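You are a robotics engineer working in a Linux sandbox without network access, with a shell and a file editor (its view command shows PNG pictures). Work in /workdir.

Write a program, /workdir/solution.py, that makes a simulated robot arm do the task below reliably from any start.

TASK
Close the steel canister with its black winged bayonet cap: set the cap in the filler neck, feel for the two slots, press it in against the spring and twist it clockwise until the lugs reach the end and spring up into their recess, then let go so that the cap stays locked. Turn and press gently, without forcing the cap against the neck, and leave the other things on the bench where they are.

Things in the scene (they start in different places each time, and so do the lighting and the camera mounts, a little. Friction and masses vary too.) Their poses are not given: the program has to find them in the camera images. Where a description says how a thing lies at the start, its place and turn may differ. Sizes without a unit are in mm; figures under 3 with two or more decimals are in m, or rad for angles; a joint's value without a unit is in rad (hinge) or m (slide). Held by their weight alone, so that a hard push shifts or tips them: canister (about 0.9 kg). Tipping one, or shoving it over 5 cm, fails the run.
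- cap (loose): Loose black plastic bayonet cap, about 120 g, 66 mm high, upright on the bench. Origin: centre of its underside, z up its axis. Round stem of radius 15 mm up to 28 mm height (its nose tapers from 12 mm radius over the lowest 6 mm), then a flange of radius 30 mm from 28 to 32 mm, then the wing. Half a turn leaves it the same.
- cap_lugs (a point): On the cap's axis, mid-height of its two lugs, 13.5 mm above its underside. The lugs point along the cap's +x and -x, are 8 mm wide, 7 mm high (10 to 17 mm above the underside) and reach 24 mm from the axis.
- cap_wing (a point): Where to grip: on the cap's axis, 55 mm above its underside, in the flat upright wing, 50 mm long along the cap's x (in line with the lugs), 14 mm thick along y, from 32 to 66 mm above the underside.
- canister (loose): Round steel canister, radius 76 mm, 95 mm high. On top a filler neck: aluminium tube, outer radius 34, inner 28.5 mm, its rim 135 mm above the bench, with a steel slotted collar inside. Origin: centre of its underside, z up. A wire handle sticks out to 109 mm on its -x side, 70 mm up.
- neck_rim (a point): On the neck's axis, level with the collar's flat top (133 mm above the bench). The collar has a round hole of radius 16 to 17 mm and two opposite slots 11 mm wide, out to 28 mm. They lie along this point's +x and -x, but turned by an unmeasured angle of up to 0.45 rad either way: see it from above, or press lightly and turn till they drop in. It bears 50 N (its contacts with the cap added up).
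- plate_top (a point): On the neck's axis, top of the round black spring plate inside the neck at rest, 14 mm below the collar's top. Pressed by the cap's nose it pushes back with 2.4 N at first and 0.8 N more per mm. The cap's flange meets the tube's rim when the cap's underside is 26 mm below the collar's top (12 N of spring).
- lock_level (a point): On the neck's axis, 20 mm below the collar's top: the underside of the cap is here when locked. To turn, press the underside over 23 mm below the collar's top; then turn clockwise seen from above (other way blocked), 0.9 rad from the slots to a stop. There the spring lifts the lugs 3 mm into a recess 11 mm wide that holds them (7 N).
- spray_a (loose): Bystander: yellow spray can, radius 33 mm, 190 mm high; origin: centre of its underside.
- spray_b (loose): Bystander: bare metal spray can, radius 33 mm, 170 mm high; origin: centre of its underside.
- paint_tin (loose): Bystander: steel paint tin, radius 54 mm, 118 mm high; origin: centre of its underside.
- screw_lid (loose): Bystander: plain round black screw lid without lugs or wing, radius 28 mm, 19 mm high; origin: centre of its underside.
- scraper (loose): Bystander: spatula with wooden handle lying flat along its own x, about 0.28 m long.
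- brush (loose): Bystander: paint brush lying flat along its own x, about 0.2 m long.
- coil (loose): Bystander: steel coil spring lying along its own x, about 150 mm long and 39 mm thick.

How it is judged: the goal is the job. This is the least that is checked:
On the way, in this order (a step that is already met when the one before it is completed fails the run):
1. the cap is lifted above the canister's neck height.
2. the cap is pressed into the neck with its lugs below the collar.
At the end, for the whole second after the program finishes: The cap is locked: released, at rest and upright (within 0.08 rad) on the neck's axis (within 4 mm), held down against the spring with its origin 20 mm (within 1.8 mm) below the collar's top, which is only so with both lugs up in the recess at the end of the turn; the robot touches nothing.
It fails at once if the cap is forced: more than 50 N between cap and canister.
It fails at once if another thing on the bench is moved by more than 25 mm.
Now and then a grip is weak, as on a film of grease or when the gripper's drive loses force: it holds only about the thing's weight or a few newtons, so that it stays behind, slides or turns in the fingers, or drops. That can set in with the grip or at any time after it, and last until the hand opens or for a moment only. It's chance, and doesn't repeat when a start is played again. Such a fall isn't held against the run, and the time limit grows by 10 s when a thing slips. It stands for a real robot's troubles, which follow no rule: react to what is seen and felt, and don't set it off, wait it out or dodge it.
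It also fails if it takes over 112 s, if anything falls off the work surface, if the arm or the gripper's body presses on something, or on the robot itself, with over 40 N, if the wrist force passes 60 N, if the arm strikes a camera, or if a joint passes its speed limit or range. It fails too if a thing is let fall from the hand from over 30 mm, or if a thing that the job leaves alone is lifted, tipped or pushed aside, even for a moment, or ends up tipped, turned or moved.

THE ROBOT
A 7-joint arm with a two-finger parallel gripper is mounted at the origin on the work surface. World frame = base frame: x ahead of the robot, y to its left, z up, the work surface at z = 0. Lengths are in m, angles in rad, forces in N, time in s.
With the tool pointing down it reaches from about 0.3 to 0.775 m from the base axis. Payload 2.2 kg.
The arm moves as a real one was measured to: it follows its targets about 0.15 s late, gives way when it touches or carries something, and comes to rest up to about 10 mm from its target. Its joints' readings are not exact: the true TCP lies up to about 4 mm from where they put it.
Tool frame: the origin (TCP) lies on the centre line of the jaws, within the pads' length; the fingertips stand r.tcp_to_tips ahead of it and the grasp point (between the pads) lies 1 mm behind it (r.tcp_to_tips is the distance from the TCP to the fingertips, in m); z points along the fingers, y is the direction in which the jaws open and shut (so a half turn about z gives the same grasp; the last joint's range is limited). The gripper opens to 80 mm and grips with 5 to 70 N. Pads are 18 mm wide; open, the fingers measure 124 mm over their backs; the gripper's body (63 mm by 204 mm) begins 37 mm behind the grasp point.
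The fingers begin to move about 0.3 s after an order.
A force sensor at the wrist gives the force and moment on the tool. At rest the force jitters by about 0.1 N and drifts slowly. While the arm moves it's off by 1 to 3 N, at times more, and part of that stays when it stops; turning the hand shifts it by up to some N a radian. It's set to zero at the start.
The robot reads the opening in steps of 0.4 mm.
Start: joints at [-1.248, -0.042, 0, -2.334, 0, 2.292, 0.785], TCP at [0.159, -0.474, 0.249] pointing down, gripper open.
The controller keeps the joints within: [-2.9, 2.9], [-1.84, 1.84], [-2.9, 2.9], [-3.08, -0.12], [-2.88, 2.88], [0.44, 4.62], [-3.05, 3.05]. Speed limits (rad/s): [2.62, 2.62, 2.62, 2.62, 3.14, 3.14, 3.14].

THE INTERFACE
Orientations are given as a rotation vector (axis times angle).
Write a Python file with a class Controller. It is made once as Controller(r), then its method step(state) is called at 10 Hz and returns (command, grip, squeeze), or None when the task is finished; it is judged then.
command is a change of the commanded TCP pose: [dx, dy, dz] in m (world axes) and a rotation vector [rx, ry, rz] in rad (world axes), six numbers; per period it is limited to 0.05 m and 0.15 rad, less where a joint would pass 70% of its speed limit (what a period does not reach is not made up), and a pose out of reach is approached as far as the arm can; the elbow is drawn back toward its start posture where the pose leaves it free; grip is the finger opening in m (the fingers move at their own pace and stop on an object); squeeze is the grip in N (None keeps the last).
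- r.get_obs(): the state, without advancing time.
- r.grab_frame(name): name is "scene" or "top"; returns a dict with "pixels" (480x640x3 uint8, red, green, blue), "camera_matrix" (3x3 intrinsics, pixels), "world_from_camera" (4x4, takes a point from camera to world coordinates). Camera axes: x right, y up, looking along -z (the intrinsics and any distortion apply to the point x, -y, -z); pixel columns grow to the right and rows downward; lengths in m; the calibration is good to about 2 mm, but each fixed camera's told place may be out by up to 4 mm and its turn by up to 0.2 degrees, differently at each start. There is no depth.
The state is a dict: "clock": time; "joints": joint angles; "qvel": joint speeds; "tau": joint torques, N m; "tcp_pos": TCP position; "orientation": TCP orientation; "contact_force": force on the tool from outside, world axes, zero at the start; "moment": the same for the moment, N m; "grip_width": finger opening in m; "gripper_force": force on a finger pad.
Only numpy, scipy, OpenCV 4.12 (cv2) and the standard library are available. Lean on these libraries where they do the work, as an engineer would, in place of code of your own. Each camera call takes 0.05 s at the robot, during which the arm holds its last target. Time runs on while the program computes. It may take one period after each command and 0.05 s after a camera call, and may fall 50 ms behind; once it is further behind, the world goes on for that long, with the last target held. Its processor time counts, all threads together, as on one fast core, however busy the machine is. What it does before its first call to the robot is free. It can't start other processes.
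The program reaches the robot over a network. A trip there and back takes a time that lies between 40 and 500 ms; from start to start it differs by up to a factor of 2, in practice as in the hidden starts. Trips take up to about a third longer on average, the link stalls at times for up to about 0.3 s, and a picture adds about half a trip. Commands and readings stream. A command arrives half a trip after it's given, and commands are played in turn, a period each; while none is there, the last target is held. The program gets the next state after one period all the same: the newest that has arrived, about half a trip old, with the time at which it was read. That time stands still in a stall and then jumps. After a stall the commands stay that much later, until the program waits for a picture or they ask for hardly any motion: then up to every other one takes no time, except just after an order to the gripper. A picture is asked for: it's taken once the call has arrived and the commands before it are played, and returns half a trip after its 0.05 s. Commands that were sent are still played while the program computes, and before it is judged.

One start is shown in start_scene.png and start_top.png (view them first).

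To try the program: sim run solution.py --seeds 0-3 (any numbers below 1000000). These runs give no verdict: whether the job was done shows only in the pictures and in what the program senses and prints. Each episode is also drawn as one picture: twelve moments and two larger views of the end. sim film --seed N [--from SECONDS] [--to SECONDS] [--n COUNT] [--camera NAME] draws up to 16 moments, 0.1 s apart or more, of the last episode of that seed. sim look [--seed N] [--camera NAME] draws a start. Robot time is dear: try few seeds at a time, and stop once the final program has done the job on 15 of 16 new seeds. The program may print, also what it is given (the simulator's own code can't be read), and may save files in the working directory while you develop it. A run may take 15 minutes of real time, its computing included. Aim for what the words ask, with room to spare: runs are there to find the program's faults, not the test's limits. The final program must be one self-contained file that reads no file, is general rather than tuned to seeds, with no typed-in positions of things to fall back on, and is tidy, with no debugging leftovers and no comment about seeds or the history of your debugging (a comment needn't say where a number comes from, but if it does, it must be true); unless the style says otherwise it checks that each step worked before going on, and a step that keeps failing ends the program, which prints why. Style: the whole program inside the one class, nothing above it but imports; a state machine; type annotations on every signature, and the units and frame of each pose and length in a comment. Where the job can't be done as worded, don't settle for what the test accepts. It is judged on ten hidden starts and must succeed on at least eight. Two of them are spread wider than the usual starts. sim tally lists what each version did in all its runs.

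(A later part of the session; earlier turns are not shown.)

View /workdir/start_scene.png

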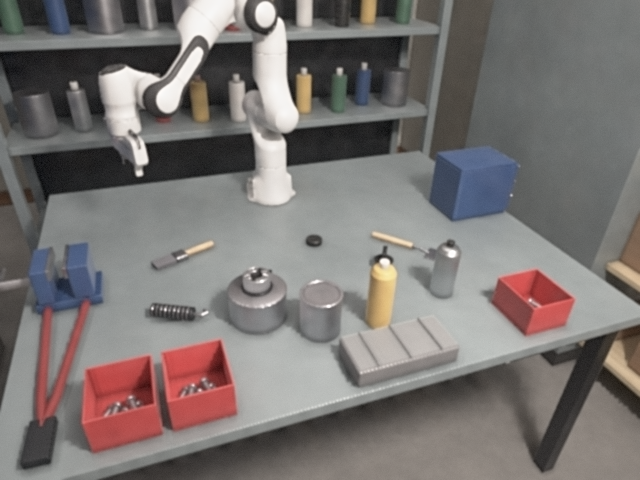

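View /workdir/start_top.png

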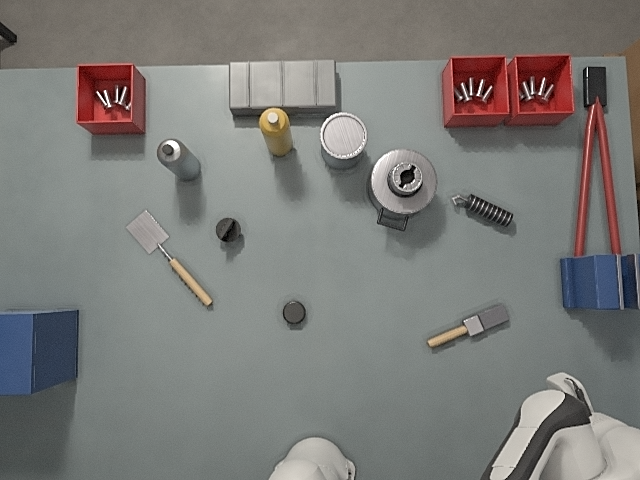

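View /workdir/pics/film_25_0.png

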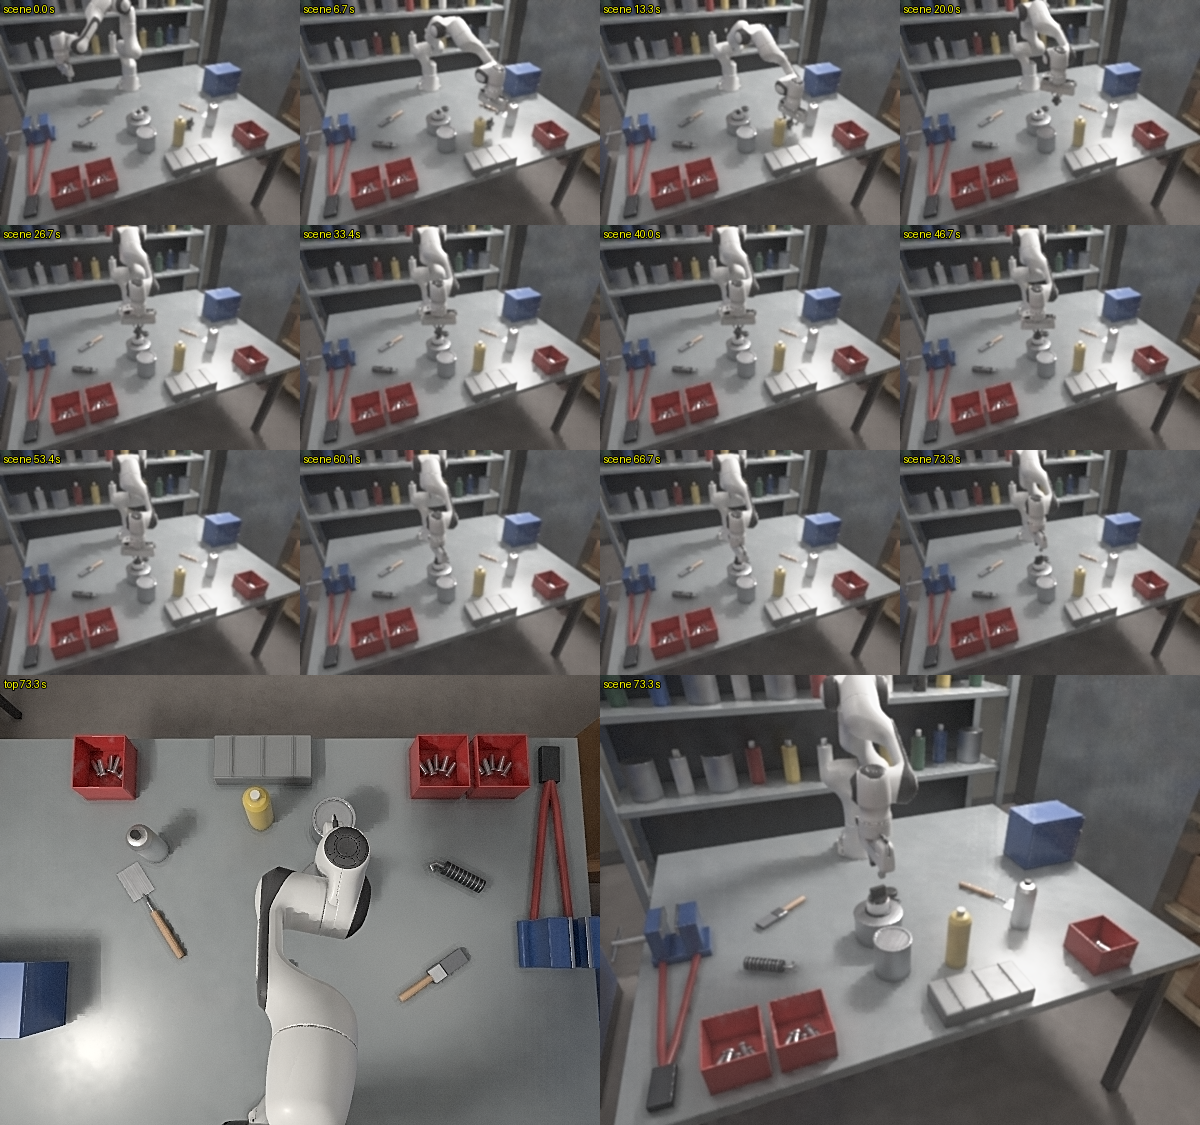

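```bash
cd /workdir; cat > fric.py <<'E'
import pickle,sys,numpy as np
from scipy.spatial.transform import Rotation as R
np.set_printoptions(precision=1,suppress=True,linewidth=200)
DH=[(0,.333,0),(0,0,-1),(0,.316,1),(.0825,0,1),(-.0825,.384,-1),(0,0,1),(.088,0,1)]
def fk(q):
    T=np.eye(4);o=[];z=[]
    for (a,d,al),t in zip(DH,q):
        A=np.eye(4);A[:3,:3]=R.from_euler('XZ',[al*np.pi/2,t]).as_matrix();A[:3,3]=[a,0,0]+A[:3,2]*d
        T=T@A;o.append(T[:3,3]);z.append(T[:3,2])
    return T,np.array(o),np.array(z)
log,ex=pickle.load(open('logs/exp1.pk','rb'))
for l in log[:250:5]+log[390:430:5]+log[-15::3]:
    T,o,z=fk(l['joints']);p=l['tcp_pos']
    J=np.vstack([np.cross(z,p-o).T,z.T])
    c=l['cmd'];e=np.r_[c[:3]-p,(R.from_euler('z',c[3])*R.from_euler('x',np.pi)*R.from_rotvec(l['orientation']).inv()).as_rotvec()]
    print('%.1f'%l['clock'],1e3*T[:3,:3].T@(p-T[:3,3]),1e3*np.linalg.pinv(J)@e,1e3*l['qvel'],l['joints'][[2,4]]*1e3)
E
python3 fric.py; sim film --seed 0 --from 52 --to 72 --n 4 --camera top
```

```text
0.0 [ -0.   -0.  211.2] [ 2.1 -5.6  2.3 -7.3  0.2  4.2  4. ] [-3.3 -2.  -2.7 -0.6  1.5  5.   0.6] [ 0.1 -0. ]
0.8 [ -0.   -0.  211.2] [  61.6 -140.6   66.6 -162.     7.8   30.9  124.2] [ 77.3 -26.1  89.4 -92.2   0.5  -2.5 111.4] [9.4 0. ]
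1.2 [ -0.   -0.  211.2] [ 139.1 -230.9  157.2 -240.4   81.4   37.3  244.4] [ 317.1 -354.9  307.5 -369.9  116.2   -0.2  476.6] [99.8 12. ]
1.7 [ -0.   -0.  211.2] [199.3 -75.6 242.7 -43.  139.    2.2 346. ] [ 534.5 -150.6  453.5  -88.6  226.6    2.1  756. ] [290.  108.2]
2.3 [ -0.   -0.  211.2] [ 59.5 268.5 248.7 256.9 -84.8   8.  398.8] [391.1 442.8 411.4 479.  -40.2   1.4 881.2] [530.  155.9]
2.8 [ -0.    0.  211.2] [ 139.8  337.6   38.2  349.1 -270.4 -121.9  338.1] [ 505.4  791.9    1.   803.8 -527.7 -128.5  764.8] [628.5 -67.6]
3.3 [ -0.    0.  211.2] [ 76.5 108.2 -25.2 158.6 -67.5 -90.4  68.9] [ 475.7  410.8 -260.9  607.2  -76.  -237.3  151.4] [ 535.2 -217.3]
3.8 [ -0.   -0.  211.2] [ 11.7  16.1  -3.2  31.9  -4.1 -30.4  13.1] [ 141.3    0.  -162.2   32.1   -0.4   -9.3   -1. ] [ 425.8 -221.9]
4.3 [ -0.   -0.  211.2] [  4.    5.1   6.6  27.5   6.3 -33.6 -10.4] [ 119.8    0.9 -140.7   21.7   73.1    2.1  -17.1] [ 348.7 -192.9]
4.8 [ -0.   -0.  211.2] [ -1.9  -2.8   5.3  10.6   6.8 -25.3 -13.7] [ 109.5   -0.4 -122.9   23.4   58.1  -16.3  -39.2] [ 288.1 -159.6]
5.3 [ -0.    0.  211.2] [ -2.   -3.5   5.4   5.1   6.7 -18.2 -12.5] [ 81.8 -12.3 -96.8  -2.7  46.5   1.3 -27.7] [ 233.1 -130.8]
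5.8 [ -0.   -0.  211.2] [  0.4  47.6  -0.7 -46.8  -5.1  88.6  -4.4] [ 72.6   1.7 -89.9 -51.   34.9  -3.2 -18.5] [ 188.9 -109.3]
6.2 [ -0.   -0.  211.2] [  2.6  88.3  -3.6 -33.5 -10.8 149.3  -1. ] [ 60.5 203.3 -79.9 -81.1  -0.7 289.3  -2.3] [ 147.5 -102.2]
6.8 [ -0.    0.  211.2] [-0.2 37.7  2.3  5.3 -1.8 59.8 -7.3] [ 46.4 168.9 -57.6   0.8  16.  174.7  -9.2] [111.6 -99. ]
7.3 [ -0.   -0.  211.2] [-2.1  8.5  5.2  6.8  1.8 24.6 -9.7] [ 27.7  -2.1 -30.4   1.9  30.1   0.1 -17.4] [ 90.7 -86.8]
7.8 [ -0.    0.  211.2] [ -1.9  28.2   5.5  32.2   0.2  18.7 -15.3] [ 23.6  -2.2 -28.    0.6  23.5   2.1 -18.5] [ 76.2 -74. ]
8.3 [ -0.    0.  211.2] [ -1.5  22.1   5.3  24.4   1.8  18.4 -10.7] [ 16.3  27.1 -19.8  25.7  16.2   0.7 -17. ] [ 63.8 -64.2]
8.8 [ -0.   -0.  211.2] [ -1.4  24.4   5.1  27.    1.9  17.9 -10. ] [ 14.3   2.  -15.8   2.8  14.1   0.1  -7.1] [ 55.  -56.5]
9.3 [ -0.    0.  211.2] [ -1.5  24.2   5.2  27.2   2.   17.2 -10. ] [ 10.   39.4 -10.6  39.3   8.8  -0.5  -5.4] [ 47.1 -49.7]
9.8 [ -0.    0.  211.2] [ -1.7  19.3   5.3  21.7   2.1  17.2 -10. ] [ 9.2 -1.1 -9.2  0.4  9.8  0.3 -5.1] [ 41.3 -44.6]
10.3 [ -0.    0.  211.2] [-0.7 61.   3.8 25.8  0.2 55.8 -8.7] [ 6.3 17.7 -7.1 -1.9  6.9  3.9 -2.9] [ 36.9 -40.6]
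10.8 [ -0.    0.  211.2] [-0.3 58.3  3.6 35.  -0.5 48.8 -8.2] [  7.8 135.8  -7.9  34.8   2.7 106.    0. ] [ 32.5 -38.5]
11.3 [ -0.   -0.  211.2] [-0.9 18.7  4.5 21.6  0.1 20.4 -8.5] [ 6.5  3.8 -2.6 15.7  5.2  2.1 -2.2] [ 29.2 -36.7]
11.8 [ -0.    0.  211.2] [-1.1 18.5  4.4 19.4  0.1 21.  -8.6] [ 3.5  0.3 -4.5 -0.2  2.  -0.7 -1.3] [ 27.3 -34.5]
12.3 [ -0.   -0.  211.2] [-1.1 18.3  4.4 18.6  0.1 21.7 -8.5] [ 1.2 -2.1 -3.1 -1.5  1.7 -1.5 -1.9] [ 25.6 -32.7]
12.8 [ -0.    0.  211.2] [-1.  18.2  4.4 18.6  0.1 21.7 -8.5] [ 4.9 -0.3 -4.2 -0.9  4.   1.6 -2.4] [ 24.5 -31.5]
13.3 [ -0.    0.  211.2] [-1.  17.8  4.4 17.1  0.1 22.8 -8.4] [ 3.3 -1.1  0.4 -0.3 -0.7 -2.  -2.5] [ 23.5 -30.4]
13.8 [ -0.    0.  211.2] [-1.1 17.7  4.4 17.1  0.1 22.8 -8.4] [ 0.3 -0.1  3.  -3.  -0.7  1.4 -4.5] [ 22.7 -29.6]
14.3 [ -0.   -0.  211.2] [-1.1 17.7  4.4 17.1  0.1 22.8 -8.4] [-0.2 -1.7 -1.4 -1.5  0.2 -2.2 -2.1] [ 22.1 -29. ]
14.8 [ -0.   -0.  211.2] [-1.1 17.7  4.4 17.1  0.1 22.8 -8.4] [-1.5  1.  -0.7  0.9  1.5 -1.5 -2.1] [ 21.7 -28.5]
15.2 [ -0.    0.  211.2] [-1.1 17.4  4.4 17.1  0.1 22.8 -8.4] [ 0.7  1.  -1.6 -1.1 -1.3  0.9  0.1] [ 21.3 -28.1]
15.8 [ -0.    0.  211.2] [-1.1 17.4  4.4 17.1  0.1 22.8 -8.4] [ 1.1 -1.7 -1.1  1.4 -0.1 -2.1  0.2] [ 21.1 -27.8]
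16.3 [ -0.    0.  211.2] [ -2.1 -48.7   5.8  -2.1   1.5 -24.2  -9.3] [ 2.  -1.7  0.1 -0.1 -0.5 -1.2 -0.2] [ 20.9 -27.6]
16.8 [ -0.   -0.  211.2] [  -4.5 -164.8    9.3  -38.1    6.2 -141.4  -12.3] [   1.5 -284.7   -2.5    1.5    0.6 -252.4   -1. ] [ 20.9 -27.5]
17.3 [ -0.    0.  211.2] [  -4.   -79.3    8.3   23.8    9.2 -118.6  -14.8] [   2.3 -273.7    1.1   29.     3.8 -306.2   -2.1] [ 20.9 -25. ]
17.7 [ -0.   -0.  211.2] [ -3.   -1.8   6.4  12.1   8.2 -25.6 -13.7] [  0.1 -20.7  -0.8  24.8   0.5 -63.8  -1.2] [ 20.9 -23.2]
18.3 [ -0.    0.  211.2] [ -3.   -1.3   6.4  11.1   8.2 -20.7 -13.6] [-2.2 -1.7  1.2  0.6  2.  -2.4  0.8] [ 20.9 -23.1]
18.8 [ -0.    0.  211.2] [ -49.4  -65.5   11.   -91.6    7.3   18.7 -143.4] [ -2.    0.8  -3.3   1.1   0.2  -0.9 -18.8] [ 20.8 -23.1]
19.3 [ -0.    0.  211.2] [-132.9 -196.7   16.1 -296.9    8.6  123.7 -397.2] [-239.1 -261.1  -17.1 -360.1   -0.2   -3.  -667.6] [ -3.4 -23.1]
19.8 [ -0.    0.  211.2] [-141.5 -159.9   -9.3 -233.8   12.   120.9 -477.8] [ -329.3  -286.9   -55.3  -430.5    13.8   144.  -1017.5] [-17.9 -22.2]
20.3 [ -0.   -0.  211.2] [ -71.8  -61.1  -15.   -82.2   19.6   60.1 -286.7] [-254.  -128.8  -69.7 -183.4   13.3   66.7 -864.9] [-55.8 -14.7]
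20.8 [ -0.   -0.  211.2] [ -4.9  -0.7   5.6 -41.   23.1  70.6 -35.4] [ -18.3  -10.4   -3.   -21.1    1.7   17.7 -126.7] [-71.3 -10. ]
21.3 [ -0.   -0.  211.2] [ -5.6  39.4   5.6 -24.2  27.3  89.9 -26.5] [  1.6  64.5   6.1 -92.6   2.3 165.5   0.5] [-70.2  -9.9]
21.8 [ -0.   -0.  211.2] [ -7.    1.    6.7  -5.1  26.4  31.2 -26.9] [-19.5  20.   15.6   0.7   1.1  28.4   0.3] [-64.5  -9.4]
22.1 [ -0.   -0.  211.2] [ -6.6   0.4   6.4  -5.1  24.7  29.1 -25.7] [-15.1   2.9  14.7   0.8  -0.3   1.5  -1.8] [-58.3  -9.5]
22.8 [ -0.   -0.  211.2] [ -4.8  10.4   8.3   9.7  22.5  23.9 -28.8] [-7.6  2.1 22.2 -0.   0.9  8.5 -0.4] [-50.6  -9.4]
23.3 [ -0.   -0.  211.2] [ -6.   10.4   6.    9.4  21.   20.8 -25.6] [-14.1  -0.4   8.4   0.4  -0.1  -0.8  -1.5] [-43.4  -9.5]
23.7 [ -0.   -0.  211.2] [ -6.6  18.7   5.7  20.7  20.2  17.9 -27.9] [-7.2  2.4  6.6  1.  -0.9 -0.4  0. ] [-39.3  -9.4]
24.1 [ -0.   -0.  211.2] [ -6.   15.9   5.7  15.2  19.5  17.8 -25.7] [-10.3  22.9   4.2  30.8  -0.3  -0.7  -6. ] [-37.   -9.4]
24.8 [ -0.   -0.  211.2] [ -5.9  12.6   5.5  11.7  18.1  18.3 -25.2] [-5.2 -1.4  3.8  2.4 -0.9 -1.2  2.7] [-32.5  -9.5]
40.1 [ -0.   -0.  211.2] [ -0.4  -8.8   3.8 -17.5  10.7  28.8  -2.9] [-2.  -0.5  2.2 -9.3 -2.  -0.9 -1.2] [-8.5 -9.5]
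40.6 [ -0.   -0.  211.2] [ -0.4  -3.8   3.8 -15.2  10.7  35.5  -2.9] [ 3.   1.7  3.6 -9.1 -1.4 -3.  -2. ] [-8.4 -9.5]
41.1 [ -0.   -0.  211.2] [ -0.4   1.4   3.8 -11.8  10.7  38.1  -2.9] [ -0.8   2.1  -0.2 -11.8  -0.8  12.4  -0.4] [-8.4 -9.4]
41.6 [ -0.   -0.  211.2] [-0.4  6.7  3.9 -7.5 10.8 38.1 -2.9] [  0.1  -0.2  -2.6 -14.1   1.   10.5   1.1] [-8.4 -9.4]
42.1 [ -0.   -0.  211.2] [-0.5  8.9  3.9 -5.5 10.8 37.8 -3. ] [ 1.3 11.8 -0.4 -3.5  1.  17.1  0.5] [-8.4 -9.4]
42.6 [ -0.   -0.  211.2] [-0.6  8.8  4.  -5.5 10.8 37.7 -2.9] [ 0.  11.3 -1.1 -2.3  1.3 17.8  1.3] [-8.4 -9.4]
43.1 [ -0.   -0.  211.2] [-0.6 11.1  4.  -6.5 10.8 38.9 -2.9] [-1.6  4.6 -0.7 -4.7  2.2  9.1 -0.9] [-8.4 -9.4]
43.6 [ -0.   -0.  211.2] [-0.1 13.9  4.6 -6.5 10.7 40.5 -2.8] [-6.7  7.   2.9 -3.5 -1.3 11.8 -2.3] [-8.4 -9.4]
70.3 [ -0.    0.  211.2] [   5.6 -102.4   -4.7   15.9  -10.6 -128.6   18.9] [ -0.6 -73.2  -1.3  34.1  -3.2 -97.3  -0.2] [-21.5  16. ]
70.6 [ -0.    0.  211.2] [   4.9  -87.8   -3.9   22.   -12.6 -123.8   20.3] [  -2.6 -229.3    0.3   64.8    3.  -285.5    1.6] [-21.5  16. ]
70.9 [ -0.    0.  211.2] [  3.7 -25.4  -2.1  12.9 -12.3 -52.6  19.6] [  -0.  -143.9   -2.8   65.4    0.  -211.    -0.7] [-21.5  16. ]
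71.2 [ -0.    0.  211.2] [  3.4  -5.1  -1.5   5.3 -12.1 -21.2  19.2] [  0.3  -2.8  -1.2   2.5   0.6 -24.    1.1] [-21.5  16. ]
71.5 [ -0.    0.  211.2] [  3.5  -5.1  -1.5   5.3 -12.1 -20.   19.2] [ 0.1 -0.7  1.9  0.3  1.6 -1.2  1.5] [-21.5  16. ]
picture: /workdir/pics/part_0_0.png
```

View /workdir/pics/part_0_0.png

```bash
cd /workdir; mkdir -p looks; for i in $(seq 200 259); do f=$(sim look --seed $i --camera top | awk '{print $2}'); mv $f looks/$i.png; done; ls looks | wc -l
```

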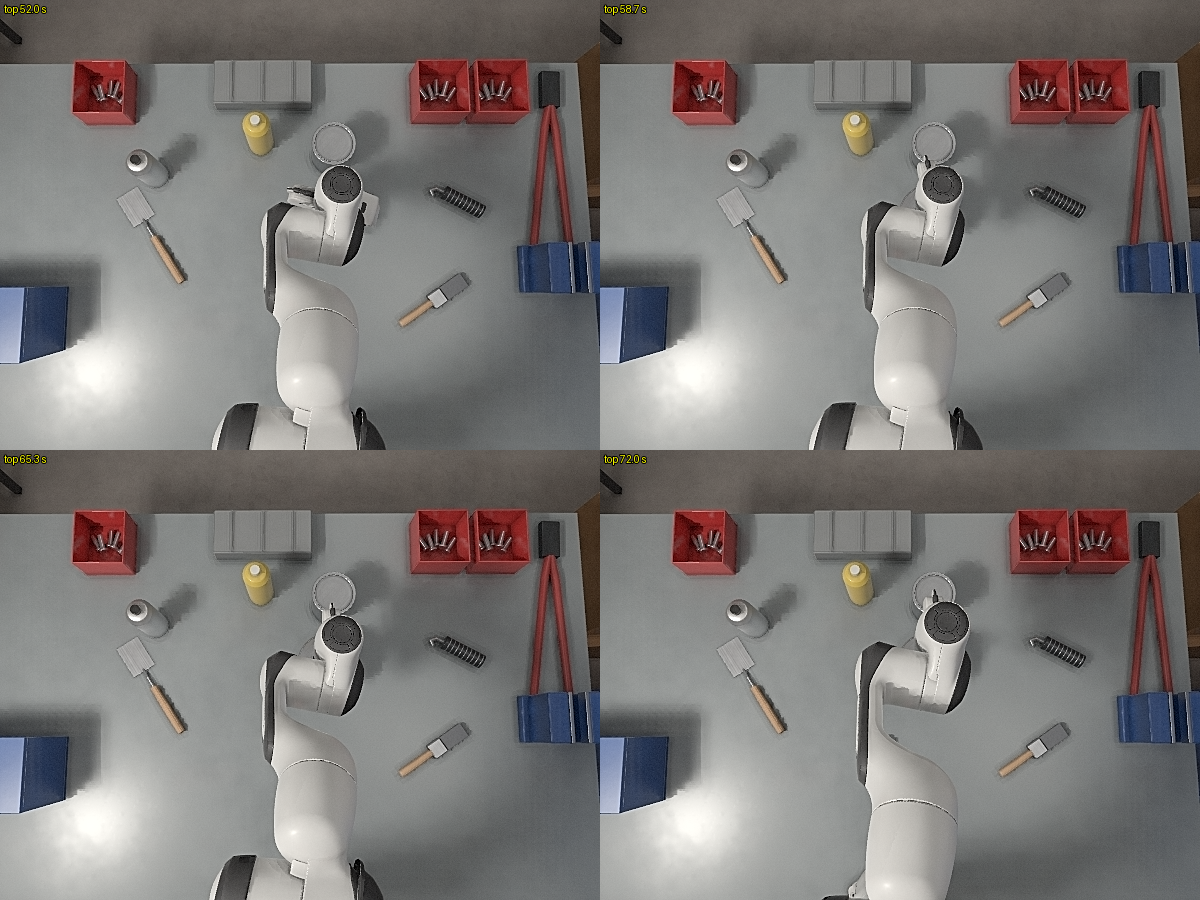

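```text
60
```

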